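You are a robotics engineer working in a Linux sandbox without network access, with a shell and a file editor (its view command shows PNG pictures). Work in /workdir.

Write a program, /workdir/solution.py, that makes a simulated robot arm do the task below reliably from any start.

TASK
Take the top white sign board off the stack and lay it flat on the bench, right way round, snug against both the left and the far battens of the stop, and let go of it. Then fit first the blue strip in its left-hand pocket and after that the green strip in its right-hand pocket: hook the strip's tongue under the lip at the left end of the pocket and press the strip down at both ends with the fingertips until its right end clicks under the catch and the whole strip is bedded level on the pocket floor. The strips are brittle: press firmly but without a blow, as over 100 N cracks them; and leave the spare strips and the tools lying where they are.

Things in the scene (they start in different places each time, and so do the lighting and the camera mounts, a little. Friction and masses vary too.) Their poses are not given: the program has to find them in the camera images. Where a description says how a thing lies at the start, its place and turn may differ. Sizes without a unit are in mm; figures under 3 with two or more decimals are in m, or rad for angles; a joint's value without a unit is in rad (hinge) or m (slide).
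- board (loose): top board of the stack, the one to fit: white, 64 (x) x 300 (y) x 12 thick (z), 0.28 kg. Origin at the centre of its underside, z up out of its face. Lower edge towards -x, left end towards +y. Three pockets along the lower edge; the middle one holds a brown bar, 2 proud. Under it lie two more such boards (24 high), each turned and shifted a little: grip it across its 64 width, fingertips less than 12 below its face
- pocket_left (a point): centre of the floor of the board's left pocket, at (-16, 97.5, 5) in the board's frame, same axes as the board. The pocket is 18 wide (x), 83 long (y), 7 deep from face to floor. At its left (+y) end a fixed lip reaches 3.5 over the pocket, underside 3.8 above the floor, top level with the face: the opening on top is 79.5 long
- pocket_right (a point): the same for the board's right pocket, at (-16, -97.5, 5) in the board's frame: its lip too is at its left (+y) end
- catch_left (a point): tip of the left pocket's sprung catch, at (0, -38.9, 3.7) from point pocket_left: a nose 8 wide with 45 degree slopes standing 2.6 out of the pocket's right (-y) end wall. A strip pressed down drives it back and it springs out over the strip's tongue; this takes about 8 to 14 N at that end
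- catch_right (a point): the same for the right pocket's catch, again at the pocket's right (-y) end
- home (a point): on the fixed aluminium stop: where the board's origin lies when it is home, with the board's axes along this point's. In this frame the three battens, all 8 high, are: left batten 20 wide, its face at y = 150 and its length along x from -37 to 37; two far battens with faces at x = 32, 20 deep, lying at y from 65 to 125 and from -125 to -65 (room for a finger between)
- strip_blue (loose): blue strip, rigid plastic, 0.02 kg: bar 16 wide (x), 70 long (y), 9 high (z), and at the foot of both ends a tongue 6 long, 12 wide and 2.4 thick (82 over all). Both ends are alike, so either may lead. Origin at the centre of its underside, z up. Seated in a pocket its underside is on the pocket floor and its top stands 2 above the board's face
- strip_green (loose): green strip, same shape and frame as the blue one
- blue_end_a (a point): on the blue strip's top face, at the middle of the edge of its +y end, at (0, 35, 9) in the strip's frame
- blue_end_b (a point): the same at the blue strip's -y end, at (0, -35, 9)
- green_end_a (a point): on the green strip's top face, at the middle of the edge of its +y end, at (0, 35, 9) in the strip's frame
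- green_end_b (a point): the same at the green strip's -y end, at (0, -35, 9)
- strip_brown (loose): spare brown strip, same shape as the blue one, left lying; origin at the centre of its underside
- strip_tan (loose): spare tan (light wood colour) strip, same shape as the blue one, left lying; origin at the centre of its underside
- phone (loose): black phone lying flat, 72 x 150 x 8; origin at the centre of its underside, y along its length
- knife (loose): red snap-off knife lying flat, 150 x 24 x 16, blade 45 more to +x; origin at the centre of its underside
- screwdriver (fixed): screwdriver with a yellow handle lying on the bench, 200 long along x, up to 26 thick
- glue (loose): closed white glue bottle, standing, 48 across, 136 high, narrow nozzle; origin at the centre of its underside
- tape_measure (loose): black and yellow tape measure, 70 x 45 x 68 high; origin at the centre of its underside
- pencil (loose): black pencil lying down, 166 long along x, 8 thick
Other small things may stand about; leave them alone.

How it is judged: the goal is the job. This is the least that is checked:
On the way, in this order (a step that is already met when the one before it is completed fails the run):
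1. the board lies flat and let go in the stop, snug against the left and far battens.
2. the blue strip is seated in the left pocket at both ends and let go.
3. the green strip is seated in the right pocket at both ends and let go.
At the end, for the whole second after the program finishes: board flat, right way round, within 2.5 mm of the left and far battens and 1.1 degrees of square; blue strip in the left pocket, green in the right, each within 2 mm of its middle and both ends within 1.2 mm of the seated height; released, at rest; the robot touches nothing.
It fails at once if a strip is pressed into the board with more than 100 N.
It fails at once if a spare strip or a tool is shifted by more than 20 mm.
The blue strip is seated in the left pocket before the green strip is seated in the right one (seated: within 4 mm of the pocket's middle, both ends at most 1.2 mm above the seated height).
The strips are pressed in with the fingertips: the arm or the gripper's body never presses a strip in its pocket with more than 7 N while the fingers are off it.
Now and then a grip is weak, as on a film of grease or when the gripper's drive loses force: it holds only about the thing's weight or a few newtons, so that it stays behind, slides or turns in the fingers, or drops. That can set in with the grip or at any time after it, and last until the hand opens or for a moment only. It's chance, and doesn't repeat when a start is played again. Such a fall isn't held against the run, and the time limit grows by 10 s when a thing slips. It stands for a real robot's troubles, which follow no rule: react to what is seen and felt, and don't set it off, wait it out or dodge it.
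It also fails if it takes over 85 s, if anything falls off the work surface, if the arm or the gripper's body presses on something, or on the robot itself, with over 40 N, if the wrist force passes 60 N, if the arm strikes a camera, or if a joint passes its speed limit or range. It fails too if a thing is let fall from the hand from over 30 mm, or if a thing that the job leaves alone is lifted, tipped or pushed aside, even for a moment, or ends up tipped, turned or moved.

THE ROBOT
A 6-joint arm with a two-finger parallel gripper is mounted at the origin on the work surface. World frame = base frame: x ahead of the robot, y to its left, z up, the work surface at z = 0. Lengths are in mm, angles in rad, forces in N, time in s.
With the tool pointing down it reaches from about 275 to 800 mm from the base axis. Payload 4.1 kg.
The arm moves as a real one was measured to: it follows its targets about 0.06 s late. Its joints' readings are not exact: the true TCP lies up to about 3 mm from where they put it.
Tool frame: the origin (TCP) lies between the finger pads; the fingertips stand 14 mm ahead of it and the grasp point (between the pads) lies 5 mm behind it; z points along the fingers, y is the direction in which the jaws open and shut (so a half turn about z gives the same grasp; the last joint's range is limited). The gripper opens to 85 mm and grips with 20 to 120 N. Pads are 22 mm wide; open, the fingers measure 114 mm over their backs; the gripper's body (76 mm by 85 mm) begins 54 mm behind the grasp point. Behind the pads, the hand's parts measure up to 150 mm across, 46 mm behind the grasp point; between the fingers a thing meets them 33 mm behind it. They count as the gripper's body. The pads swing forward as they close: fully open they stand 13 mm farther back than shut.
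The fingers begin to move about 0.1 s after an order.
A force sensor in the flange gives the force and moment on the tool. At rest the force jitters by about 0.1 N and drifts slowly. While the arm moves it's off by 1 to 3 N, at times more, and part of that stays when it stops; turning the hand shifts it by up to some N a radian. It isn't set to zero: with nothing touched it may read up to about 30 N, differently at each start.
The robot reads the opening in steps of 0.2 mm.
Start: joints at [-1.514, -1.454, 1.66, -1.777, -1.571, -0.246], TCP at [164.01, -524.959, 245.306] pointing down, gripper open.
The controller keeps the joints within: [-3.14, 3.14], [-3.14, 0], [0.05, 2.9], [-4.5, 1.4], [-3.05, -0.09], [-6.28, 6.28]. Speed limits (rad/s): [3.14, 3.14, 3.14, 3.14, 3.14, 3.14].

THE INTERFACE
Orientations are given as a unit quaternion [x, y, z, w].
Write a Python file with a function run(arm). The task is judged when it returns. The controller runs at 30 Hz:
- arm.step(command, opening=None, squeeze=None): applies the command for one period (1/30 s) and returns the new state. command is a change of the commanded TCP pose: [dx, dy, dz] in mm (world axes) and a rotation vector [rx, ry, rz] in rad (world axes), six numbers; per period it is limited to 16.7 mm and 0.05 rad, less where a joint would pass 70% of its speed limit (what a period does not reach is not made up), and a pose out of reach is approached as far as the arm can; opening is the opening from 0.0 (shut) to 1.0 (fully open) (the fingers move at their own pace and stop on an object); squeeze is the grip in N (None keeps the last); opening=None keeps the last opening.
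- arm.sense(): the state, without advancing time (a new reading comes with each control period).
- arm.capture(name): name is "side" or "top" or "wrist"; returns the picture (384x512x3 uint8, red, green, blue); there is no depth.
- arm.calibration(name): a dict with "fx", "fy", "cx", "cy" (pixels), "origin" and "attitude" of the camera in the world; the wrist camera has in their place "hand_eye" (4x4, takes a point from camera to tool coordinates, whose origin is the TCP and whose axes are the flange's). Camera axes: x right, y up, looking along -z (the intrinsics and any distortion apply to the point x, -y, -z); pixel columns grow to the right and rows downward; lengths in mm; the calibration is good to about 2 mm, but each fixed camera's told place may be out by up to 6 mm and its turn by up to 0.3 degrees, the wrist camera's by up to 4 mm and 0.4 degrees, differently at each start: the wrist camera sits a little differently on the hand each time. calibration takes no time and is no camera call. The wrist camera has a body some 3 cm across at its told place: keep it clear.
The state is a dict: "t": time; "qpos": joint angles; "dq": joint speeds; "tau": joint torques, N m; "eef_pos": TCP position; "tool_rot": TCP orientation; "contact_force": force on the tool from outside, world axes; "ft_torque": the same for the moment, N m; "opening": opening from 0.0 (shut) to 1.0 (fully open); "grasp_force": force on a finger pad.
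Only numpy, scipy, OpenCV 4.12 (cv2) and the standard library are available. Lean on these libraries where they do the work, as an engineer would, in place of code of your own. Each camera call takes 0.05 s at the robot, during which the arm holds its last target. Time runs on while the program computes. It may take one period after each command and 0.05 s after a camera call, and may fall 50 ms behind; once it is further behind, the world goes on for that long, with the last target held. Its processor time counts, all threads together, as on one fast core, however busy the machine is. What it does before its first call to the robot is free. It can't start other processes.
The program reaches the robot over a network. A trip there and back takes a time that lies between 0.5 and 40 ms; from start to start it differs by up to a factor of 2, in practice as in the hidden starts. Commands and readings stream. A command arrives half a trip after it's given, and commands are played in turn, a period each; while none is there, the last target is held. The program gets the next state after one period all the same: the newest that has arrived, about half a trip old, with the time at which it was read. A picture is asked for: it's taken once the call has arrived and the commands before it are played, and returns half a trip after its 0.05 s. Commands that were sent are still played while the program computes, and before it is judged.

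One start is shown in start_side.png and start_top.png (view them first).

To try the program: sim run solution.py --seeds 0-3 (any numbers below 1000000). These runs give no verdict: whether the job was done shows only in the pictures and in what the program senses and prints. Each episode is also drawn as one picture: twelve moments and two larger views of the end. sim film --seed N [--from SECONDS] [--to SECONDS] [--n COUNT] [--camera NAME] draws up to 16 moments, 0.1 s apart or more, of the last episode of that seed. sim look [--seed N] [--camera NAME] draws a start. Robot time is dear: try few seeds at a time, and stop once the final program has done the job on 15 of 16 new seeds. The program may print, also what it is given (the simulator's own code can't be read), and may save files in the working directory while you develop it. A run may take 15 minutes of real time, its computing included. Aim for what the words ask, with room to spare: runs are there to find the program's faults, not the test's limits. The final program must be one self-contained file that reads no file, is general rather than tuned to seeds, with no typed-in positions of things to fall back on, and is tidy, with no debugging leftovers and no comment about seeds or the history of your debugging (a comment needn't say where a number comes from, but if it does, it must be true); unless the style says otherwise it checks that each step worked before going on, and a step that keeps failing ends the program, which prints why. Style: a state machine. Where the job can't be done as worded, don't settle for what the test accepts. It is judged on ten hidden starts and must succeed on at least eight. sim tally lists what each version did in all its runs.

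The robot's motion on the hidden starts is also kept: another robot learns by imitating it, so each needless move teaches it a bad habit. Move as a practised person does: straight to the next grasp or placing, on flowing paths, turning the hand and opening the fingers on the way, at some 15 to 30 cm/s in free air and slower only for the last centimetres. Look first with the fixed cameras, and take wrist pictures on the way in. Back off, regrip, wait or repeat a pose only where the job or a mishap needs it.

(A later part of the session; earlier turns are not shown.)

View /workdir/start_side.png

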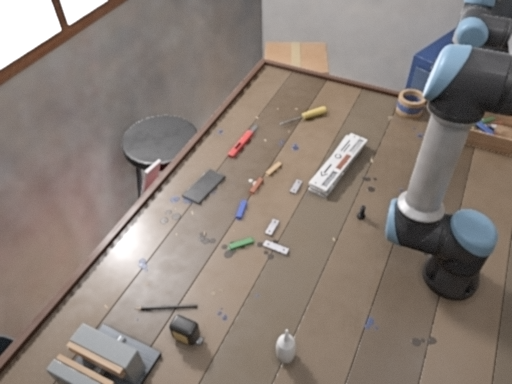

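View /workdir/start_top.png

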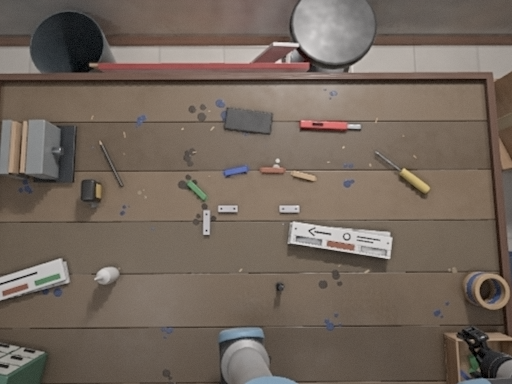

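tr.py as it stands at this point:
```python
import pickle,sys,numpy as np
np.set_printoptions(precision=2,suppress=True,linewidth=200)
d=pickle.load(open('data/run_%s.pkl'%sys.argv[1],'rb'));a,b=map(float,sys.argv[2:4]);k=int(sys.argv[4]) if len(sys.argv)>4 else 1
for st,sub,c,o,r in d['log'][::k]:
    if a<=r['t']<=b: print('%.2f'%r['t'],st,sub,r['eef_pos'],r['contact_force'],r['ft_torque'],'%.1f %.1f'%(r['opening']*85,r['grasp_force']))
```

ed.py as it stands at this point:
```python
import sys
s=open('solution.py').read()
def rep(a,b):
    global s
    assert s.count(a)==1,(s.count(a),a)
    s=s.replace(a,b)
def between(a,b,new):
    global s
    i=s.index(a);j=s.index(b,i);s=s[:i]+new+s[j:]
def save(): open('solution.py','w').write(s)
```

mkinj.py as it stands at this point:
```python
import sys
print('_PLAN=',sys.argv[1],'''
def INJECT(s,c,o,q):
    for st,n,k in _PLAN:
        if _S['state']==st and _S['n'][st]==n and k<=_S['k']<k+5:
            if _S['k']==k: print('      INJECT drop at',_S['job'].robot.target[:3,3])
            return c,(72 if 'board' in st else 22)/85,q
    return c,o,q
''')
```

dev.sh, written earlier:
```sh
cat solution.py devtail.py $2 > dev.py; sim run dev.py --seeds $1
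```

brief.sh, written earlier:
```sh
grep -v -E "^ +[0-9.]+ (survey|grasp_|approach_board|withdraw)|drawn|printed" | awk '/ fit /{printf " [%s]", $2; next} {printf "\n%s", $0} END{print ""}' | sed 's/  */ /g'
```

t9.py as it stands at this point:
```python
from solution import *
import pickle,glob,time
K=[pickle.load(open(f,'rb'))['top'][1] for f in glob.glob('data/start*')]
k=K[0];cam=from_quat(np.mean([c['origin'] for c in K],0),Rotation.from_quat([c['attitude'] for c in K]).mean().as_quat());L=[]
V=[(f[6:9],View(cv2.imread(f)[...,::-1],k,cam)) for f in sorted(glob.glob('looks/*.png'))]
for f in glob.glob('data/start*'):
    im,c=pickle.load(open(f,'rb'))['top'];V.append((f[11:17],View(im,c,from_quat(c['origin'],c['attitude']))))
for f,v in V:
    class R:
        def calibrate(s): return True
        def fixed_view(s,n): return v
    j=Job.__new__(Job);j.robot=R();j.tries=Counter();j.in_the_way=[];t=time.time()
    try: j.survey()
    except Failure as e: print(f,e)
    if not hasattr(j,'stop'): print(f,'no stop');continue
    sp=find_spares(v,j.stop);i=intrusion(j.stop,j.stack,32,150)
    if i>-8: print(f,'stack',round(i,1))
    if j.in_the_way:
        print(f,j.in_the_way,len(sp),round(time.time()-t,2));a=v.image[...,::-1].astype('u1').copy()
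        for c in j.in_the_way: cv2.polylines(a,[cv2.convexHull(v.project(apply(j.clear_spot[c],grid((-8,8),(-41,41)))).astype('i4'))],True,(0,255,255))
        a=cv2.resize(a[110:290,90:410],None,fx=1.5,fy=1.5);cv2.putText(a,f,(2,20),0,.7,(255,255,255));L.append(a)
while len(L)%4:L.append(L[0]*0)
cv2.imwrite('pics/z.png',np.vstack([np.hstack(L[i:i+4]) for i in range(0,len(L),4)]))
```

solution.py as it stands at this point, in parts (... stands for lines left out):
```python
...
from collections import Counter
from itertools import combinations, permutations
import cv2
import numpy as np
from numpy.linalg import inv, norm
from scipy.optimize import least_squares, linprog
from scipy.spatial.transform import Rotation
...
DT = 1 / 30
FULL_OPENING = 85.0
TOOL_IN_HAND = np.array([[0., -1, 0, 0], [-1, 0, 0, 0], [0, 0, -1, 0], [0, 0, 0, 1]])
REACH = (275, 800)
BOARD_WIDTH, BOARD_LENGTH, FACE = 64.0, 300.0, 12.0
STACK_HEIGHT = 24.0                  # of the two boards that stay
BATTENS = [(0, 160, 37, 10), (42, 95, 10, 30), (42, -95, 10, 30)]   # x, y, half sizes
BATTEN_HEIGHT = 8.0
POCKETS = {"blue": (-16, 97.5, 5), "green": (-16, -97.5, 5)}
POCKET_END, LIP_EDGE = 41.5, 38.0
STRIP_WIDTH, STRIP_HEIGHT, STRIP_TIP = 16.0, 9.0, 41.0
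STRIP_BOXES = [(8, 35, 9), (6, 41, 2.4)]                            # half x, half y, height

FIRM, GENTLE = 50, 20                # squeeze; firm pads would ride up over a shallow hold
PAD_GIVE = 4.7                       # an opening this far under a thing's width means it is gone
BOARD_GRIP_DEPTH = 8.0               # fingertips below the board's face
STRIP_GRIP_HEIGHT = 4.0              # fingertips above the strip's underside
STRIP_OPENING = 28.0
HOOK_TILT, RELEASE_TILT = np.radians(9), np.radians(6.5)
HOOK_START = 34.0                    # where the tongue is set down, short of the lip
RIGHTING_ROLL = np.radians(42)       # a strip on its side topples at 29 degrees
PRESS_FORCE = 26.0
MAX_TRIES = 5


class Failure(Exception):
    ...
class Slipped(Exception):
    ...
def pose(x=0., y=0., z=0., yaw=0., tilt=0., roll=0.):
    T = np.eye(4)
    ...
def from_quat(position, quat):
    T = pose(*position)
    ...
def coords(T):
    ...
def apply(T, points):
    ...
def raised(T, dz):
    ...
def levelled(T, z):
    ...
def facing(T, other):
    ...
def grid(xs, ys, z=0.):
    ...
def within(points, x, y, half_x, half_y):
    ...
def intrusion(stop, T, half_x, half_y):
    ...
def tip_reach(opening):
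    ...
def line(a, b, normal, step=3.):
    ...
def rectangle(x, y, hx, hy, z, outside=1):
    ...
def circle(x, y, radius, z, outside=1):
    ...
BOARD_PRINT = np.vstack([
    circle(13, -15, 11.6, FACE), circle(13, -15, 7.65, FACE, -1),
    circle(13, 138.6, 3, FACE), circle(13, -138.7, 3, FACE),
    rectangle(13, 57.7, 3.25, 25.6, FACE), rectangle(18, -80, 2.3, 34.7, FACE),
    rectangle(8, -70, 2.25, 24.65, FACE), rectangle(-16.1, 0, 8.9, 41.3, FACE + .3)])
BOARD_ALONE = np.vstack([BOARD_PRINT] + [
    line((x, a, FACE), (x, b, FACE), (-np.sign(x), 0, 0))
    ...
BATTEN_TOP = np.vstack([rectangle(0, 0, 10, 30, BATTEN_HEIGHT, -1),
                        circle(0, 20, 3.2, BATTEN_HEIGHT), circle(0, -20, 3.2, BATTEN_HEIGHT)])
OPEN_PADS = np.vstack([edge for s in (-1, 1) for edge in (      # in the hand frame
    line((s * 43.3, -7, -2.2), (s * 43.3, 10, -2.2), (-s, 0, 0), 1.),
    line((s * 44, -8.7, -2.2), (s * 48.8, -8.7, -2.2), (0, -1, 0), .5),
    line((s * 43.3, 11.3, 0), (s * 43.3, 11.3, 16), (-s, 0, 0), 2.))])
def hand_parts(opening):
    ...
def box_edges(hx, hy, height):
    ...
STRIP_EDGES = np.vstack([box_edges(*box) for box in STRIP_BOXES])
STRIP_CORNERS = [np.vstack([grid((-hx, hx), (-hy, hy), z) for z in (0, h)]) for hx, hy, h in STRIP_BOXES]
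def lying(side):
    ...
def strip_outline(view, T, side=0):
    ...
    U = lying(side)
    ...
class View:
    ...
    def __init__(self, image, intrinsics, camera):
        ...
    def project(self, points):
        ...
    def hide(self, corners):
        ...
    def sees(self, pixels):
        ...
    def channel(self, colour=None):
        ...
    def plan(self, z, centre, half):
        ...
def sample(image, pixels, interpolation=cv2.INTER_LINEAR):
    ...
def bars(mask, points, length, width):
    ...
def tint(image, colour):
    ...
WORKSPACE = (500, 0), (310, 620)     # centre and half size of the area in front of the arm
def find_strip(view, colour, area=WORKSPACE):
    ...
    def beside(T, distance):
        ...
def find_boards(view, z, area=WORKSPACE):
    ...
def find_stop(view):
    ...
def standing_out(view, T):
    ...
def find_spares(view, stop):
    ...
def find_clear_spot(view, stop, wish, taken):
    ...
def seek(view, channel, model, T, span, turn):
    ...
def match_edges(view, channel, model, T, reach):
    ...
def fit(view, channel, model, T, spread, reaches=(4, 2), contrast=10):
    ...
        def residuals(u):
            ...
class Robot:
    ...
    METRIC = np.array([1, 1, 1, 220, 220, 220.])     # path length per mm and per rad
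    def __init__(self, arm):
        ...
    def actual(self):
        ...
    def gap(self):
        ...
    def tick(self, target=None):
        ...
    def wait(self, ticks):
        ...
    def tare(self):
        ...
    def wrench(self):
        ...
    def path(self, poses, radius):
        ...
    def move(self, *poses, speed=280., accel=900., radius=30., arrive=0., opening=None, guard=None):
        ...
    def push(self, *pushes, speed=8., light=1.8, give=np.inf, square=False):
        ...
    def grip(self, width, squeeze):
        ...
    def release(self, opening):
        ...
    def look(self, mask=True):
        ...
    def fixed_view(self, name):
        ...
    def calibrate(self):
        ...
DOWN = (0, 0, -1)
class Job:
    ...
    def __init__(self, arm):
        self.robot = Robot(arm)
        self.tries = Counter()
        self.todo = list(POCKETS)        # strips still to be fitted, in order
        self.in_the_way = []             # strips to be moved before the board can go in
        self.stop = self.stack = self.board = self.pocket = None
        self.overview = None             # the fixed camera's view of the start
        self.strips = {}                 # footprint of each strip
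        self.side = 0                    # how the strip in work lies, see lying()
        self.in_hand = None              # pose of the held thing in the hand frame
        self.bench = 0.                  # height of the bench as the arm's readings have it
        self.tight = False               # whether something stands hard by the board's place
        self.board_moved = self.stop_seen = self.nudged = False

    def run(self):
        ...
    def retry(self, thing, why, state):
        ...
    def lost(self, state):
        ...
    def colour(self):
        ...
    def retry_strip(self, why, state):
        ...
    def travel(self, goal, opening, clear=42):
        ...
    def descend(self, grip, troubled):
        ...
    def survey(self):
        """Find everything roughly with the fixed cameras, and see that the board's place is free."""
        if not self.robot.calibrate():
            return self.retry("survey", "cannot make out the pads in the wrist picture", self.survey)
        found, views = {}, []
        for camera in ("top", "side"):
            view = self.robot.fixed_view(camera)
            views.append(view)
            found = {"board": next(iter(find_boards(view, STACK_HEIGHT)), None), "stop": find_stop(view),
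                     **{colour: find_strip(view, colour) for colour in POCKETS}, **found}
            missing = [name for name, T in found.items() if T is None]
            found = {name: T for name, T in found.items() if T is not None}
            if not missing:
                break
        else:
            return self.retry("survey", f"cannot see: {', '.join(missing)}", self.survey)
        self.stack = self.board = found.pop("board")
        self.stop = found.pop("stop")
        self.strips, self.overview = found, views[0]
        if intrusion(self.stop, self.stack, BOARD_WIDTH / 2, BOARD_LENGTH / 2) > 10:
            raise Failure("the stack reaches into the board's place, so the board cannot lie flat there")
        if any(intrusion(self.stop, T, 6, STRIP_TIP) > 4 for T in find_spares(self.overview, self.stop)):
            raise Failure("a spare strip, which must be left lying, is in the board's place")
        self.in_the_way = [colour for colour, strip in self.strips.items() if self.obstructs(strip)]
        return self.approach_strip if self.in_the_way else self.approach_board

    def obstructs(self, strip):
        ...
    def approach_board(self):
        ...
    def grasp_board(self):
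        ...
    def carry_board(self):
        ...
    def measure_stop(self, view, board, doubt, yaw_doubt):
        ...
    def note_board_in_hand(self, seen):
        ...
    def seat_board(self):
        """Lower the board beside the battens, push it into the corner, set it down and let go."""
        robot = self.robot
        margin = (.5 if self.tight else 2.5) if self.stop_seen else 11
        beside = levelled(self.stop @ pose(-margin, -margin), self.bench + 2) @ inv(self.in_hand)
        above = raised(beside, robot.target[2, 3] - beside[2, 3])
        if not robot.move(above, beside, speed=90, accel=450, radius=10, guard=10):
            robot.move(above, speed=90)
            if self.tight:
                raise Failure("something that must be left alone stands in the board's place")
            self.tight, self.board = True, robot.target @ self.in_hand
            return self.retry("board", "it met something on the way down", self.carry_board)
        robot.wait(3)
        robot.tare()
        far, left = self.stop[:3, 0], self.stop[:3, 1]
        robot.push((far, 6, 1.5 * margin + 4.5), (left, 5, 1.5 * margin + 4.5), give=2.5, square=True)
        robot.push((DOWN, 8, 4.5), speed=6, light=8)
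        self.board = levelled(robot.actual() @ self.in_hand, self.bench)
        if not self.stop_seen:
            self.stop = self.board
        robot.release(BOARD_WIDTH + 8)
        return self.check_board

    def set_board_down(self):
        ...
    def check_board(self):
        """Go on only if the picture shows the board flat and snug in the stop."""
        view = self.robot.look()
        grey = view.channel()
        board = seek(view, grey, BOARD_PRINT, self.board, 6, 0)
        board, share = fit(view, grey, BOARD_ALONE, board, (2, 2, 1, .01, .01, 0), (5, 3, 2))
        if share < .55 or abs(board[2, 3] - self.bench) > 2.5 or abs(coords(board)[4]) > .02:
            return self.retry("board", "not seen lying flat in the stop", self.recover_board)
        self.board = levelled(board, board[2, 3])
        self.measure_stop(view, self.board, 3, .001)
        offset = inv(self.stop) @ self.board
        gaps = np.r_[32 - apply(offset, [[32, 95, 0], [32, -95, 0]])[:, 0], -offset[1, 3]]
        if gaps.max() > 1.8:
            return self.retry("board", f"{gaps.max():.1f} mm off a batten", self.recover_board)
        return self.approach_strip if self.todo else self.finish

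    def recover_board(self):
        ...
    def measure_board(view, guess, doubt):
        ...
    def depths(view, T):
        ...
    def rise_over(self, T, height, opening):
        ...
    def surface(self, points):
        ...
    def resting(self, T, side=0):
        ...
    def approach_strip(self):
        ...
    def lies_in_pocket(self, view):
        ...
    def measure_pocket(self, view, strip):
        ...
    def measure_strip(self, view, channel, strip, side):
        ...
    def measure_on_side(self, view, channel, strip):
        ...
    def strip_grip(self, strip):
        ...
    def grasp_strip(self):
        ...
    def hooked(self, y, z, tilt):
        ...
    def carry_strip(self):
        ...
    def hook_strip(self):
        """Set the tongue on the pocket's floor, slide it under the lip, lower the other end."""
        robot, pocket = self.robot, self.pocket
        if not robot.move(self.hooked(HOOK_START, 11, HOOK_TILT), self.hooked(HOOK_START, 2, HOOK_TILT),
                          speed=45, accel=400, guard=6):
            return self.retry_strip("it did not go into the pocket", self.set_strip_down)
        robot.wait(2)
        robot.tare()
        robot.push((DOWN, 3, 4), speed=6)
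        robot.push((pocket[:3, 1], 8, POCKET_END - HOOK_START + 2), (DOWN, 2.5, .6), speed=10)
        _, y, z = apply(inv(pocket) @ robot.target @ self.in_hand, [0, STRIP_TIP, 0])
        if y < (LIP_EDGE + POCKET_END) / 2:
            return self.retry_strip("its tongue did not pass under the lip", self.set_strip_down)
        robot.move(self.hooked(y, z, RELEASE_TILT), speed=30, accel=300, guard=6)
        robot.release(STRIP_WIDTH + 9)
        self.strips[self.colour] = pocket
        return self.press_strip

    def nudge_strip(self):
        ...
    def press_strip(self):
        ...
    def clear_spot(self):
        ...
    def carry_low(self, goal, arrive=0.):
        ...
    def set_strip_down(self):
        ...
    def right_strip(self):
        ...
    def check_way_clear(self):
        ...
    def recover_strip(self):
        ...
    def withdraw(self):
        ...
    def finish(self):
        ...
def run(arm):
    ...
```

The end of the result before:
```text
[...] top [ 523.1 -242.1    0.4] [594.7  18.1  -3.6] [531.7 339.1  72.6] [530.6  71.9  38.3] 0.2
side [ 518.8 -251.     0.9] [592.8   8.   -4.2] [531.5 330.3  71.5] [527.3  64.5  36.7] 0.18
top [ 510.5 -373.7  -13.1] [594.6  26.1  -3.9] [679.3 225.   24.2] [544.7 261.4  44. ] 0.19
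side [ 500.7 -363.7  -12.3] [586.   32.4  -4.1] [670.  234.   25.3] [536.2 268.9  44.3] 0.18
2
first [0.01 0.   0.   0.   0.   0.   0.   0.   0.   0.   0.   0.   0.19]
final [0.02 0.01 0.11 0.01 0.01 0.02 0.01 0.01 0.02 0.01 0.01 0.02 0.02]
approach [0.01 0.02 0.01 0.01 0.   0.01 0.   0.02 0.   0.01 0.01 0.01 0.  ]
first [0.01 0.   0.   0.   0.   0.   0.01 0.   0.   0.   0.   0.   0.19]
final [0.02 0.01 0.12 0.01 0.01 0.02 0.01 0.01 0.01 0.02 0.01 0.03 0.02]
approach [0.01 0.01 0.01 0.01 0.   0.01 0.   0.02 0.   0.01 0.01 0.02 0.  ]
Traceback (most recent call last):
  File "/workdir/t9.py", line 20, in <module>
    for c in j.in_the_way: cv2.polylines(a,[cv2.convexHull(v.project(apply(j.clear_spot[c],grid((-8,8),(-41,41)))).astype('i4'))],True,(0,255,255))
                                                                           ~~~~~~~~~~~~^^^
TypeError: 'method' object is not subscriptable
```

```bash
cd /workdir; python3 - <<'E'
s=open('t13.py').read();s=s[:s.index("  A=[p")]+'''  for name,p in(('first',C[0]),('final',C[-1])):
    v,h=view(p);g=v.channel();b,s=fit(v,g,BOARD_ALONE,seek(v,g,BOARD_PRINT,B,6,0),(2,2,1,.01,.01,0),(5,3,2));L=levelled(b,b[2,3]);o=[];ok=0
    for i in range(25):
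      e=rng.uniform(-2.5,2.5,2);j=Job.__new__(Job);j.stop=L@pose(*e);j.bench=rng.uniform(-1,.5);ok+=j.measure_stop(v,L,3,.001);o.append((inv(j.stop)@L)[:2,3])
    R.setdefault(name,[]).append(abs(np.array(o)).max());R.setdefault(name+'ok',[]).append(ok)
for k in R: print(k,np.array(R[k]))
'''
open('t14.py','w').write(s)
E
python3 t14.py old; python3 t14.py solution
cat > t15.py <<'E'
exec(open('t9.py').read().split('for f,v in V:')[0])
import solution as S
f0=S.fit;sh=[]
def f(*a,**k): r=f0(*a,**k);sh.append(r[1]);return r
S.fit=f;o=[]
for f_ in glob.glob('data/start*'):
    im,c=pickle.load(open(f_,'rb'))['side'];V.append(('side'+f_[11:17],View(im,c,from_quat(c['origin'],c['attitude']))))
for n,v in V:
    sh.clear();t=time.time();T=find_stop(v);t=time.time()-t;o.append(t)
    if T is None or max(sh)<.85 or len(sh)>3: print(n,T is not None,len(sh),round(max(sh,default=0),2),round(t,2))
print(np.median(o))
E
python3 t15.py
```

```text
first [0.58 0.55 0.45 0.41 0.47 0.41 0.39 0.55 0.61 0.73 0.61 0.43 0.64]
firstok [25 25 25 25 25 25 25 25 25 25 25 25 25]
final [0.55 0.48 0.48 0.47 0.53 0.41 0.54 0.51 0.39 0.43 0.41 0.51 0.47]
finalok [25 25 25 25 25 25 25 25 25 25 25 25 25]
first [0.58 0.55 0.44 0.41 0.47 0.41 0.39 0.55 0.61 0.73 0.61 0.43 0.64]
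firstok [25 25 25 25 25 25 25 25 25 25 25 25 25]
final [0.54 0.48 0.48 0.47 0.53 0.41 0.54 0.52 0.39 0.42 0.4  0.51 0.47]
finalok [25 25 25 25 25 25 25 25 25 25 25 25 25]
side370307 False 108 0.6 1.6
side5e998f True 72 0.8 1.06
0.07277035713195801
```

```bash
cd /workdir; python3 tr.py 91b890 21.9 22.5; cat > p10.py <<'E'
from ed import *
rep("np.radians(9), np.radians(6.5)","np.radians(10.5), np.radians(6.5)")
rep('''        robot.move(self.hooked(y, z, RELEASE_TILT), speed=30, accel=300, guard=6)
''','''        # Lower it only so far that the fingertips cannot drag the board as they open.
        lowered = [self.hooked(y, z, tilt) for tilt in np.linspace(RELEASE_TILT, HOOK_TILT, 9)]
        corner, face = [0, 11, -tip_reach(STRIP_WIDTH)], self.board[2, 3] + FACE
        clear = (T for T in lowered if apply(T, corner)[2] > face + 1.3)
        robot.move(next(clear, lowered[-1]), speed=40, accel=300, guard=6)
''')
rep("self.bench) > 2.5 or","self.bench) > 3.2 or")
save()
E
python3 p10.py; (sh dev.sh 202; sh dev.sh 203-204) | sh brief.sh; python3 tr.py 91b890 21.7 22.6 2
```

```text
21.91 hook_strip  [494.52 -16.44  27.95] [-3.1  -9.32  7.01] [-1.5   0.28  0.  ] 14.0 50.4
21.94 hook_strip  [494.52 -16.52  27.76] [-3.31 -9.1   7.13] [-1.44  0.26  0.01] 14.0 50.4
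21.98 hook_strip  [494.53 -16.63  27.55] [-3.23 -9.15  7.28] [-1.37  0.26  0.01] 14.0 50.4
22.01 hook_strip  [494.55 -16.74  27.36] [-3.39 -8.7   7.24] [-1.3   0.25  0.  ] 14.0 50.4
22.04 hook_strip  [494.54 -16.83  27.16] [-3.2  -8.7   7.39] [-1.25  0.23 -0.  ] 14.0 50.5
22.07 hook_strip  [494.55 -16.92  26.96] [-3.27 -8.11  8.72] [-1.15  0.39  0.01] 14.0 51.5
22.11 hook_strip  [494.59 -17.05  26.83] [-4.19 -6.83 12.28] [-1.01  0.7  -0.02] 14.0 53.1
22.14 hook_strip  [494.62 -17.08  26.68] [-4.48 -6.33 14.58] [-0.82  0.93 -0.03] 14.0 54.7
22.18 hook_strip  [494.67 -17.18  26.65] [-6.23 -4.29 15.48] [-0.33  1.24 -0.05] 14.0 55.6
22.21 hook_strip  [494.74 -17.26  26.83] [-5.37 -1.9  10.77] [ 0.29  0.97 -0.06] 14.0 53.0
22.24 hook_strip  [494.71 -17.22  26.92] [-4.43 -3.13  8.51] [ 0.14  0.65 -0.04] 14.0 51.7
22.27 hook_strip  [494.71 -17.2   26.94] [-3.87 -3.33  8.24] [ 0.02  0.56 -0.03] 14.0 51.6
22.31 hook_strip  [494.7  -17.2   26.91] [-1.89 -3.54  4.26] [ 0.05 -0.04  0.01] 16.3 0.2
22.34 hook_strip  [494.7  -17.13  26.83] [-2.16 -2.93  3.72] [0.15 0.03 0.01] 21.0 0.0
22.38 hook_strip  [494.64 -17.09  26.75] [-2.31 -2.75  3.51] [0.15 0.05 0.01] 24.5 0.0
22.41 press_strip  [494.59 -17.07  26.75] [-2.32 -2.79  3.41] [0.16 0.05 0.01] 25.0 0.0
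22.44 press_strip  [494.49 -17.05  27.16] [-2.65 -3.21  2.65] [0.16 0.05 0.01] 25.0 0.0
22.48 press_strip  [494.39 -17.04  28.4 ] [-1.44 -3.58  2.05] [0.17 0.05 0.02] 25.0 0.0

seed 202: ran (26.72 s, 0.12 s of it while the program computed)
 peaks (forces smoothed over 0.04 s; joint_speed as a share of its limit): {'wrist_N': 20.99, 'joint_speed': 0.27} [1.00] [1.00] [0.98]
 3.0 carry_board [0.97] [1.00]
 4.8 seat_board
 push 0.6s [ True True] [ 4.53 3.57 0. -0. ] [-5.55 -4.53 1.09 -0.02] 
 push 0.2s [ True] [-0. 0. -1.4 -0. ] [-9.01 -2.46 7.54 -0.05] 
 6.7 check_board [0.96] [1.00]
 6.7 approach_strip [0.95] [0.94]
 8.8 carry_strip [0.96] [0.96]
 10.4 hook_strip
 push 0.6s [ True] [ 0. 0.58 -3.15 -0. ] [-0.39 -0.47 2.46 0.01] tip [ 0.08 33.99 -0.98]
 push 0.9s [ True True] [-0. 7.93 1.56 -0. ] [-0.07 -6.66 3.96 0.01] tip [ 0.21 41.49 -0.96]
 12.9 press_strip
 push 1.2s [ True] [-0. -0. -7.92 -0. ] [-5.64 -0.18 20.9 0.06] h 0.22
 push 0.3s [ True] [-0. 0. -2.2 -0. ] [-3.5 -0.35 12.95 -0.02] h 0.38
 15.8 approach_strip [0.88] [0.90]
 18.0 carry_strip [0.89] [0.96]
 19.3 hook_strip
 push 0.6s [ True] [ 0. 0.62 -3.34 0. ] [-0.47 -0.52 2.67 0. ] tip [ 0.06 33.96 -1.02]
 push 1.2s [ True True] [0. 8.72 1.75 0. ] [-0.4 -6.09 3.34 -0.01] tip [ 0.18 42.18 -1.02]
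 22.0 press_strip
 push 1.1s [ True] [ 0. 0. -7.81 0. ] [-5.07 2.81 20.19 0.04] h 0.21
 push 0.3s [ True] [ 0. 0. -2.19 0. ] [-3.59 0.82 12.83 -0.02] h 0.30
 25.3 check_board [0.98] [1.00]
 done: the board is in the stop and both strips are seated
 log 91b890
1 run
seed 203: ran (13.61 s, 0.11 s of it while the program computed)
 peaks (forces smoothed over 0.04 s; joint_speed as a share of its limit): {'wrist_N': 49.54, 'joint_speed': 0.24} [1.00] [1.00]
 0.1 approach_strip [0.91] [0.94]
 4.0 set_strip_down
 push 0.5s [ True] [ 0. 0. -5. -0.] [-3.57 1.24 15.71 0.01] 
 5.9 check_way_clear [0.92] [0.92]
 8.3 carry_board [0.93] [0.99]
 9.8 seat_board
 board: it met something on the way down
 10.7 carry_board [0.93] [0.98]
 11.2 seat_board
 stopped: something that must be left alone stands in the board's place
 log d2bfb5
seed 204: ran (28.16 s, 0.1 s of it while the program computed)
 peaks (forces smoothed over 0.04 s; joint_speed as a share of its limit): {'wrist_N': 20.58, 'joint_speed': 0.26} [0.99] [1.00] [0.99]
 3.0 carry_board [0.99] [1.00]
 5.1 seat_board
 push 1.0s [ True True] [ 4.34 3.05 0. -0.27] [-4.85 -4.47 0.05 -0.14] 
 push 0.4s [ True] [-0. 0. -2.2 0. ] [-9.51 -4.37 8. -0.12] 
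 7.5 check_board [0.99] [1.00]
 7.6 approach_strip [0.95] [0.96]
 9.7 carry_strip [0.84] [0.99]
 10.8 hook_strip
 push 0.6s [ True] [ 0. 0.58 -3.15 -0. ] [ 0.03 -0.63 2.77 0.01] tip [ 0.11 33.95 -0.93]
 push 1.3s [ True True] [ 0. 8.54 1.75 -0. ] [-1.14 -6.12 3.57 0. ] tip [ 0.25 42.08 -0.81]
 13.7 press_strip
 push 1.2s [ True] [ 0. 0. -8.1 -0. ] [-6.65 -0.01 19.79 0.04] h 0.18
 push 0.5s [ True] [ 0. 0. -2.4 -0. ] [-4.36 -0.65 11.74 -0.02] h 0.37
 16.8 approach_strip [0.93] [0.96]
 18.8 carry_strip [0.83] [1.00]
 20.7 hook_strip
 push 0.5s [ True] [ 0. 0.51 -2.76 0. ] [-0.17 -1.11 2.43 0. ] tip [ 0.08 33.94 -0.58]
 push 0.9s [ True True] [-0. 8.64 1.31 0. ] [-1.31 -6.01 3.83 0.01] tip [ 0.23 42.01 -0.8 ]
 23.1 press_strip
 push 1.2s [ True] [ 0. 0. -8.12 -0. ] [-5.86 3.06 20.08 0.03] h 0.15
 push 0.5s [ True] [ 0. -0. -2.45 -0. ] [-2.81 1.57 12.07 -0.03] h 0.26
 26.7 check_board [0.98] [1.00]
 done: the board is in the stop and both strips are seated
 log 6fc414
2 run
21.70 hook_strip  [494.41 -15.73  29.5 ] [ -2.9  -10.06   6.38] [-1.63  0.17 -0.  ] 14.0 50.2
21.77 hook_strip  [494.4  -15.93  29.14] [-2.5  -9.84  6.02] [-1.41  0.17  0.01] 14.0 50.2
21.83 hook_strip  [494.41 -16.06  29.  ] [-2.64 -8.86  5.77] [-1.29  0.14  0.01] 14.0 50.2
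21.90 hook_strip  [494.44 -16.06  29.01] [-2.39 -9.18  5.89] [-1.37  0.08 -0.  ] 14.0 50.2
21.97 hook_strip  [494.32 -15.65  28.83] [-2.93 -3.17  3.64] [ 0.24  0.07 -0.01] 21.0 0.0
22.03 press_strip  [494.19 -15.42  28.73] [-2.76 -3.03  3.2 ] [0.24 0.04 0.  ] 25.0 0.0
22.10 press_strip  [494.03 -15.37  30.42] [-1.52 -3.01  2.21] [0.26 0.04 0.01] 25.0 0.0
22.17 press_strip  [493.99 -15.45  35.57] [-1.98 -1.26  3.56] [0.4  0.08 0.  ] 25.0 0.0
22.23 press_strip  [494.43 -17.36  40.41] [-2.47 -2.25  4.82] [0.28 0.05 0.  ] 22.5 0.0
22.30 press_strip  [494.75 -21.04  42.04] [-2.65 -2.83  3.93] [ 0.17  0.06 -0.01] 12.9 0.0
22.37 press_strip  [494.89 -24.96  41.99] [-2.08 -2.99  3.37] [0.11 0.06 0.  ] 3.1 0.0
22.43 press_strip  [495.06 -28.81  41.43] [-2.26 -2.71  3.53] [0.08 0.05 0.  ] 0.0 0.0
22.50 press_strip  [495.26 -32.58  40.74] [-1.68 -2.84  3.28] [0.03 0.06 0.01] 0.0 0.0
22.57 press_strip  [495.48 -36.35  40.07] [-1.9  -3.61  3.99] [-0.06  0.06 -0.  ] 0.0 0.0
```

```bash
cd /workdir; cat > p11.py <<'E'
from ed import *
between("        if intrusion(self.stop, self.stack","        self.in_the_way = [",'''        stack = intrusion(self.stop, self.stack, BOARD_WIDTH / 2, BOARD_LENGTH / 2)
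        spare = max((intrusion(self.stop, T, 6, STRIP_TIP) for T in find_spares(self.overview, self.stop)),
                    default=-np.inf)
        if stack > 10:                   # less may be the top board's overhang
            raise Failure("the stack reaches into the board's place, so the board cannot lie flat there")
        if spare > 4:
            raise Failure("a spare strip, which must be left lying, is in the board's place")
        self.tight = max(stack, spare) > -8
''')
rep("(.5 if self.tight","(.7 if self.tight")
rep("speed=90, accel=450, radius=10, guard=10):","speed=35 if self.tight else 90, accel=450, radius=10, guard=8):")
rep('''            if self.tight:
                raise''','''            if self.blocked:
                raise''')
rep("            self.tight, self.board = True, robot.target @ self.in_hand\n","            self.tight = self.blocked = True\n            self.board = robot.target @ self.in_hand\n")
rep("self.stop_seen = self.nudged = False","self.stop_seen = self.blocked = self.nudged = False")
save()
E
python3 p11.py; sim run solution.py --seeds 300-307 | grep -v -E "printed|drawn"; sim run solution.py --seeds 308-315 | grep -v -E "printed|drawn"
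```

```text
seed 300: ran (28.6 s, 0.1 s of it while the program computed)
  peaks (forces smoothed over 0.04 s; joint_speed as a share of its limit): {'wrist_N': 20.16, 'joint_speed': 0.29}
    done: the board is in the stop and both strips are seated
seed 301: ran (29.9 s, 0.09 s of it while the program computed)
  peaks (forces smoothed over 0.04 s; joint_speed as a share of its limit): {'wrist_N': 20.1, 'joint_speed': 0.37}
    done: the board is in the stop and both strips are seated
seed 302: ran (28.51 s, 0.1 s of it while the program computed)
  peaks (forces smoothed over 0.04 s; joint_speed as a share of its limit): {'wrist_N': 22.34, 'joint_speed': 0.4}
    done: the board is in the stop and both strips are seated
seed 303: ran (1.51 s, 0.1 s of it while the program computed)
  peaks (forces smoothed over 0.04 s; joint_speed as a share of its limit): {'wrist_N': 0.01, 'joint_speed': 0.0}
    stopped: the stack reaches into the board's place, so the board cannot lie flat there
seed 304: ran (32.39 s, 0.13 s of it while the program computed)
  peaks (forces smoothed over 0.04 s; joint_speed as a share of its limit): {'wrist_N': 20.61, 'joint_speed': 0.39}
    done: the board is in the stop and both strips are seated
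seed 305: ran (26.78 s, 0.12 s of it while the program computed)
  peaks (forces smoothed over 0.04 s; joint_speed as a share of its limit): {'wrist_N': 19.86, 'joint_speed': 0.39}
    done: the board is in the stop and both strips are seated
seed 306: ran (27.19 s, 0.09 s of it while the program computed)
  peaks (forces smoothed over 0.04 s; joint_speed as a share of its limit): {'wrist_N': 20.84, 'joint_speed': 0.39}
    done: the board is in the stop and both strips are seated
seed 307: ran (28.53 s, 0.1 s of it while the program computed)
  peaks (forces smoothed over 0.04 s; joint_speed as a share of its limit): {'wrist_N': 20.03, 'joint_speed': 0.41}
    done: the board is in the stop and both strips are seated
8 run
seed 308: ran (30.37 s, 0.1 s of it while the program computed)
  peaks (forces smoothed over 0.04 s; joint_speed as a share of its limit): {'wrist_N': 20.39, 'joint_speed': 0.37}
    done: the board is in the stop and both strips are seated
seed 309: ran (28.08 s, 0.07 s of it while the program computed)
  peaks (forces smoothed over 0.04 s; joint_speed as a share of its limit): {'wrist_N': 21.41, 'joint_speed': 0.35}
    done: the board is in the stop and both strips are seated
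seed 310: ran (28.1 s, 0.1 s of it while the program computed)
  peaks (forces smoothed over 0.04 s; joint_speed as a share of its limit): {'wrist_N': 21.17, 'joint_speed': 0.41}
    done: the board is in the stop and both strips are seated
seed 311: ran (26.81 s, 0.1 s of it while the program computed)
  peaks (forces smoothed over 0.04 s; joint_speed as a share of its limit): {'wrist_N': 20.77, 'joint_speed': 0.29}
    done: the board is in the stop and both strips are seated
seed 312: ran (27.13 s, 0.08 s of it while the program computed)
  peaks (forces smoothed over 0.04 s; joint_speed as a share of its limit): {'wrist_N': 19.59, 'joint_speed': 0.22}
    done: the board is in the stop and both strips are seated
seed 313: ran (28.43 s, 0.08 s of it while the program computed)
  peaks (forces smoothed over 0.04 s; joint_speed as a share of its limit): {'wrist_N': 20.92, 'joint_speed': 0.38}
    done: the board is in the stop and both strips are seated
seed 314: ran (1.57 s, 0.16 s of it while the program computed)
  peaks (forces smoothed over 0.04 s; joint_speed as a share of its limit): {'wrist_N': 0.01, 'joint_speed': 0.0}
    stopped: a spare strip, which must be left lying, is in the board's place
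seed 315: ran (26.18 s, 0.1 s of it while the program computed)
  peaks (forces smoothed over 0.04 s; joint_speed as a share of its limit): {'wrist_N': 20.36, 'joint_speed': 0.32}
    done: the board is in the stop and both strips are seated
8 run
```

```bash
cd /workdir; for s in 303 314; do f=$(sim look --seed $s --camera top | awk '{print $2}'); cp $f looks/$s.png; done; python3 - <<'E'
import cv2,numpy as np,glob
src=open('t9.py').read().split('for f,v in V:')[0];exec(src)
L=[]
for n,v in V:
    if n in('303','314'):
        st=find_stop(v);X,Y=np.meshgrid(np.arange(110,-110,-.5),np.arange(220,-260,-.5),indexing='ij')
        a=sample(v.image,v.project(apply(st,np.stack([X,Y,X*0+(24 if n=='303' else 8)],-1))),cv2.INTER_CUBIC)[...,::-1].clip(0,255).astype('u1').copy()
        cv2.rectangle(a,(140,156),(740,284),(0,255,255));L.append(a)
cv2.imwrite('pics/z.png',np.hstack(L))
L=[]
for s in range(300,316):
    f=glob.glob('pics/film_*_%d.png'%s)
    if f:
        a=cv2.imread(f[-1]);b=np.hstack([a[740:1000,180:420],a[790:1050,720:1120]]);cv2.putText(b,str(s),(2,20),0,.7,(0,255,255),2);L.append(b)
while len(L)%3:L.append(L[0]*0)
cv2.imwrite('pics/y.png',np.vstack([np.hstack(L[i:i+3]) for i in range(0,len(L),3)]))
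E
```

View /workdir/pics/z.png

View /workdir/pics/y.png

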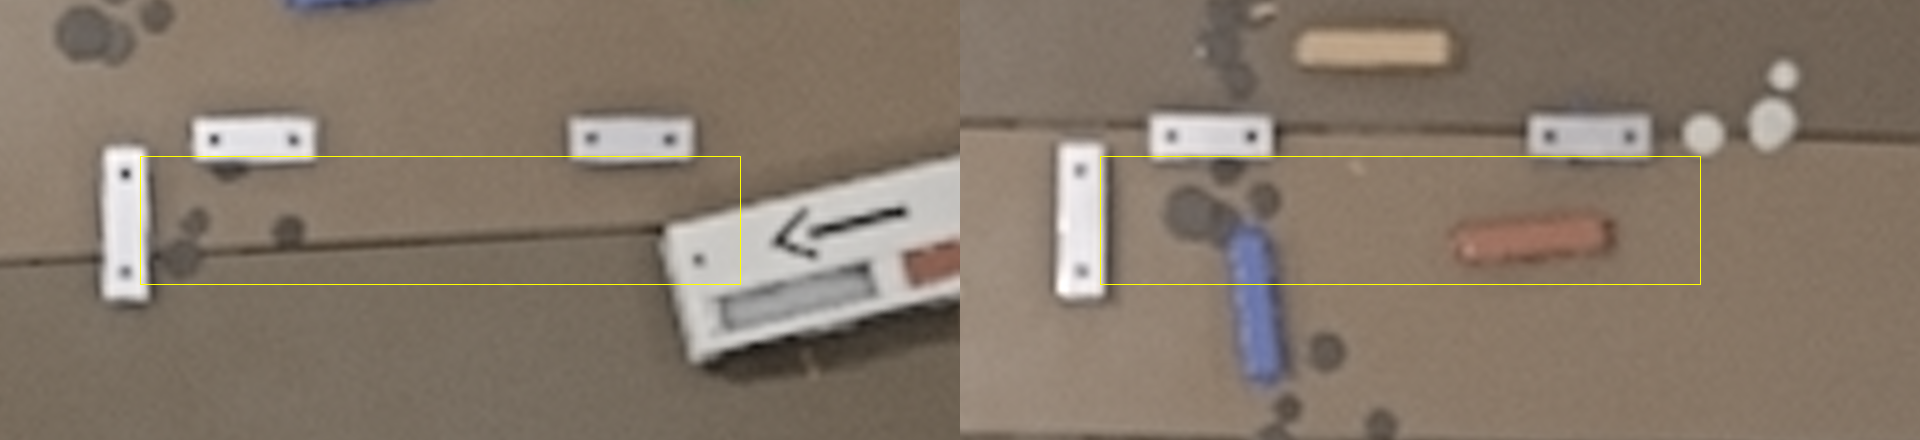

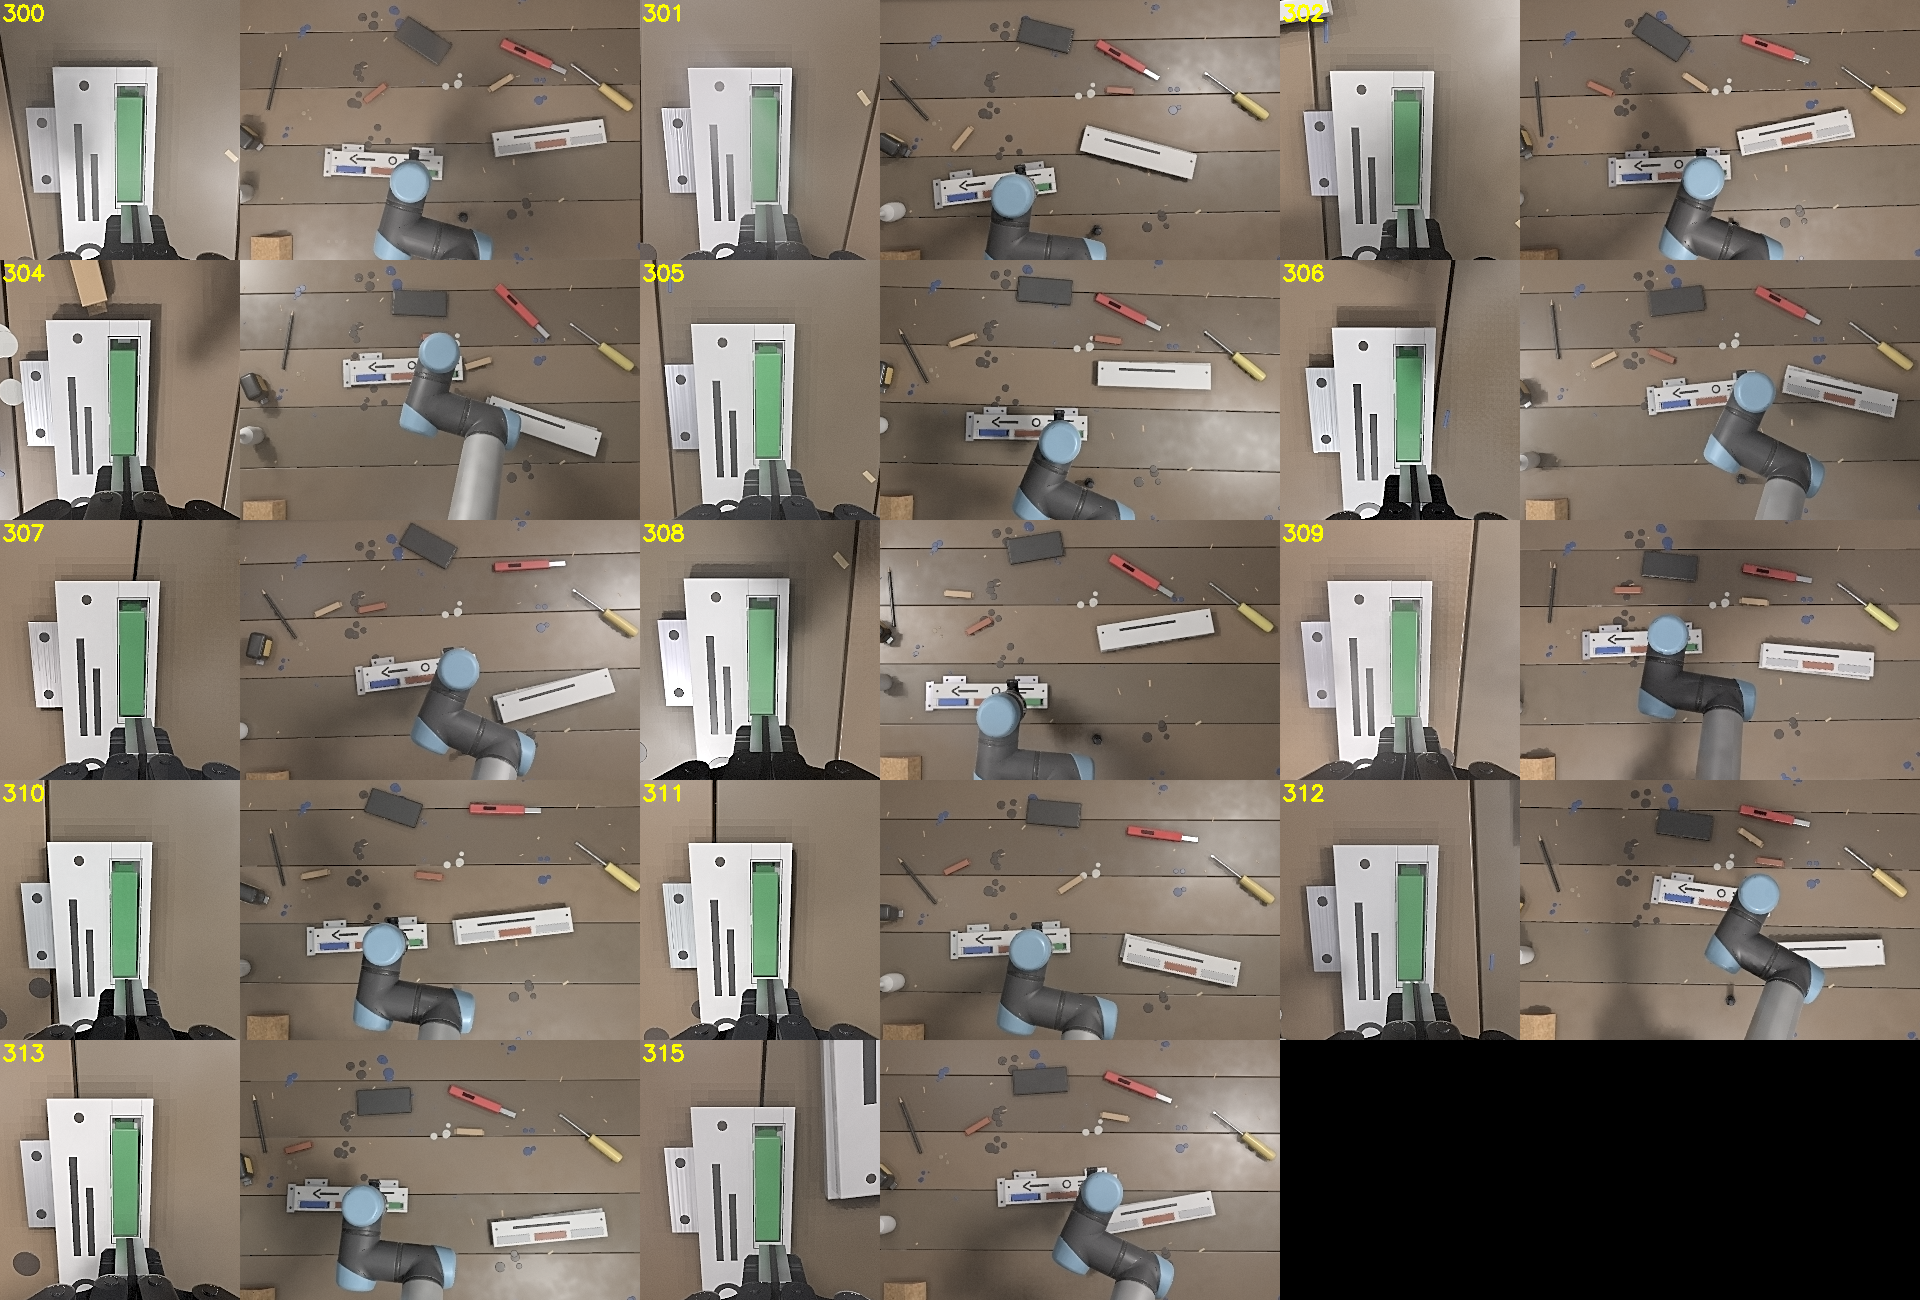

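```bash
cd /workdir; python3 mkinj.py "[('carry_board',1,2),('carry_board',2,22),('carry_strip',1,20)]" > inj.py; sh dev.sh 309 inj.py | sh brief.sh | grep -v push; sim run solution.py --seeds 316-317 | grep -v printed; sim tally solution.py | tail -8; python3 -m pyflakes solution.py 2>/dev/null; grep -n -i -E "seed|debug|pickle|open\(" solution.py; wc -l solution.py
```

```text

seed 309: ran (43.21 s, 0.54 s of it while the program computed)
 peaks (forces smoothed over 0.04 s; joint_speed as a share of its limit): {'wrist_N': 45.03, 'joint_speed': 0.38} [1.00] [1.00] [0.95]
 3.0 carry_board
 INJECT drop at [ 497.78 -342.56 37.06]
 board: slipped out of the fingers
 3.5 recover_board [0.51] [0.49] [0.50] [0.93] [0.93] [0.93] [0.95]
 6.8 carry_board
 INJECT drop at [ 508.41 -224.03 47.89]
 board: slipped out of the fingers
 8.0 recover_board [0.36] [0.44] [0.49] [0.95] [0.95] [0.95] [0.96]
 11.3 carry_board [0.92] [1.00]
 13.1 seat_board
 15.1 check_board [0.94] [1.00]
 15.2 approach_strip [0.94] [0.96]
 17.4 carry_strip
 INJECT drop at [600.93 11.77 50.79]
 blue strip: slipped out of the fingers
 18.4 recover_strip
 19.0 approach_strip [0.86] [0.90]
 21.4 set_strip_down
 23.0 approach_strip [0.94] [0.97]
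 25.2 carry_strip [0.80] [0.96]
 26.4 hook_strip
 29.1 press_strip
 32.0 approach_strip [0.94] [0.95]
 34.0 carry_strip [0.81] [1.00]
 35.9 hook_strip
 38.4 press_strip
 41.8 check_board [0.99] [1.00]
 done: the board is in the stop and both strips are seated
 log 026585
1 run
seed 316: ran (28.77 s, 0.09 s of it while the program computed)
  peaks (forces smoothed over 0.04 s; joint_speed as a share of its limit): {'wrist_N': 20.42, 'joint_speed': 0.24}
    done: the board is in the stop and both strips are seated
seed 317: ran (28.14 s, 0.07 s of it while the program computed)
  peaks (forces smoothed over 0.04 s; joint_speed as a share of its limit): {'wrist_N': 20.56, 'joint_speed': 0.3}
    done: the board is in the stop and both strips are seated
seed 316 drawn, picture: /workdir/pics/film_67_316.png
seed 317 drawn, picture: /workdir/pics/film_67_317.png
2 run
version 11, dev.py: 1 runs, on seeds 8; peak wrist force 20 N, highest fall 15 mm, largest shift of a thing to be left alone 0 mm
version 12, dev.py: 1 runs, on seeds 5; peak wrist force 21 N, highest fall 1 mm, largest shift of a thing to be left alone 0 mm
version 13, dev.py: 1 runs, on seeds 9; peak wrist force 55 N, highest fall 13 mm, largest shift of a thing to be left alone 0 mm
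version 14, solution.py: 8 runs, on seeds 200-207; peak wrist force 53 N, highest fall 2 mm, largest shift of a thing to be left alone 10 mm
version 15, dev.py: 2 runs, on seeds 202-203; peak wrist force 51 N, highest fall 2 mm, largest shift of a thing to be left alone 12 mm
version 16, dev.py: 3 runs, on seeds 202-204; peak wrist force 50 N, highest fall 3 mm, largest shift of a thing to be left alone 59 mm
version 17, solution.py as it stands: 18 runs, on seeds 300-317; peak wrist force 22 N, highest fall 1 mm, largest shift of a thing to be left alone 0 mm
version 18, dev.py: 1 runs, on seeds 309; peak wrist force 45 N, highest fall 8 mm, largest shift of a thing to be left alone 0 mm
1072 solution.py
```

```bash
cd /workdir; sim tally; ls pics/film_*_20[234].png; sim film --seed 203 --from 9.5 --to 13.6 --n 12 --camera wrist; python3 - <<'E'
import cv2,numpy as np,glob,os
L=[]
for s in(202,203,204):
    a=cv2.imread(max(glob.glob('pics/film_*_%d.png'%s),key=os.path.getmtime));L.append(a[760:1050,680:1120])
import pickle
M=[cv2.resize([p for p in pickle.load(open('data/run_%s.pkl'%n,'rb'))['pics'] if p[0]=='top'][0][2][...,::-1],(600,450))[85:375,80:520] for n in('91b890','d2bfb5','6fc414')]
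cv2.imwrite('pics/z.png',cv2.resize(np.vstack([np.hstack(M),np.hstack(L)]),None,fx=1.45,fy=1.45))
E
grep -E "^\s*def " solution.py | sort | uniq -d
```

View /workdir/pics/z.png

```text
versions 1-6: 25 runs
version 7, dev.py: 4 runs, on seeds 104-105,145,173; peak wrist force 21 N, highest fall 0 mm, largest shift of a thing to be left alone 0 mm
version 8, dev.py: 1 runs, on seeds 5; peak wrist force 15 N, highest fall 12 mm, largest shift of a thing to be left alone 0 mm
version 9, dev.py: 1 runs, on seeds 6; peak wrist force 54 N, highest fall 9 mm, largest shift of a thing to be left alone 0 mm
version 10, dev.py: 1 runs, on seeds 5; peak wrist force 60 N, highest fall 8 mm, largest shift of a thing to be left alone 0 mm
version 11, dev.py: 1 runs, on seeds 8; peak wrist force 20 N, highest fall 15 mm, largest shift of a thing to be left alone 0 mm
version 12, dev.py: 1 runs, on seeds 5; peak wrist force 21 N, highest fall 1 mm, largest shift of a thing to be left alone 0 mm
version 13, dev.py: 1 runs, on seeds 9; peak wrist force 55 N, highest fall 13 mm, largest shift of a thing to be left alone 0 mm
version 14, solution.py: 8 runs, on seeds 200-207; peak wrist force 53 N, highest fall 2 mm, largest shift of a thing to be left alone 10 mm
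version 15, dev.py: 2 runs, on seeds 202-203; peak wrist force 51 N, highest fall 2 mm, largest shift of a thing to be left alone 12 mm
version 16, dev.py: 3 runs, on seeds 202-204; peak wrist force 50 N, highest fall 3 mm, largest shift of a thing to be left alone 59 mm
version 17, solution.py as it stands: 18 runs, on seeds 300-317; peak wrist force 22 N, highest fall 1 mm, largest shift of a thing to be left alone 0 mm
version 18, dev.py: 1 runs, on seeds 309; peak wrist force 45 N, highest fall 8 mm, largest shift of a thing to be left alone 0 mm
pics/film_41_202.png
pics/film_41_203.png
pics/film_42_202.png
pics/film_45_203.png
pics/film_46_202.png
pics/film_48_203.png
pics/film_48_204.png
picture: /workdir/pics/part_3_203.png
    def __init__(self, arm):
```

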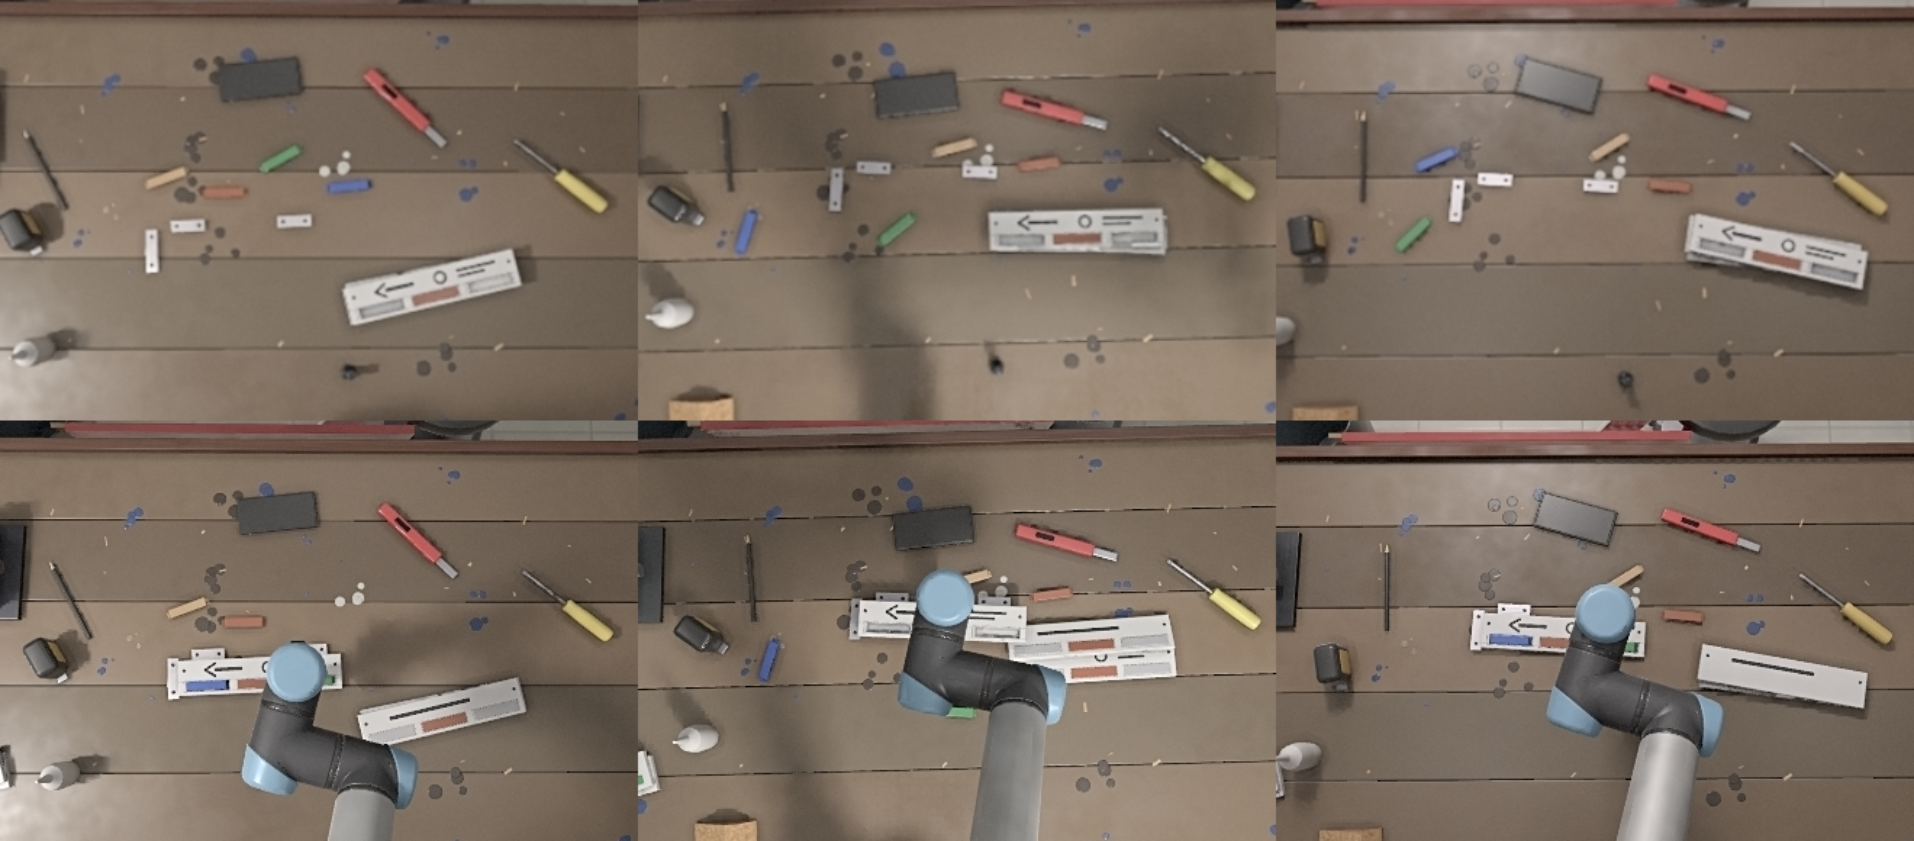

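```bash
cd /workdir; sim run solution.py --seeds 203; sim tally | grep "as it stands"
```

```text
seed 203: ran (14.82 s, 0.1 s of it while the program computed)
  peaks (forces smoothed over 0.04 s; joint_speed as a share of its limit): {'wrist_N': 22.69, 'joint_speed': 0.24}
  printed:
    board: it met something on the way down
    stopped: something that must be left alone stands in the board's place
seed 203 drawn, picture: /workdir/pics/film_68_203.png
1 run
version 17, solution.py as it stands: 19 runs, on seeds 203,300-317; peak wrist force 23 N, highest fall 1 mm, largest shift of a thing to be left alone 2 mm
```

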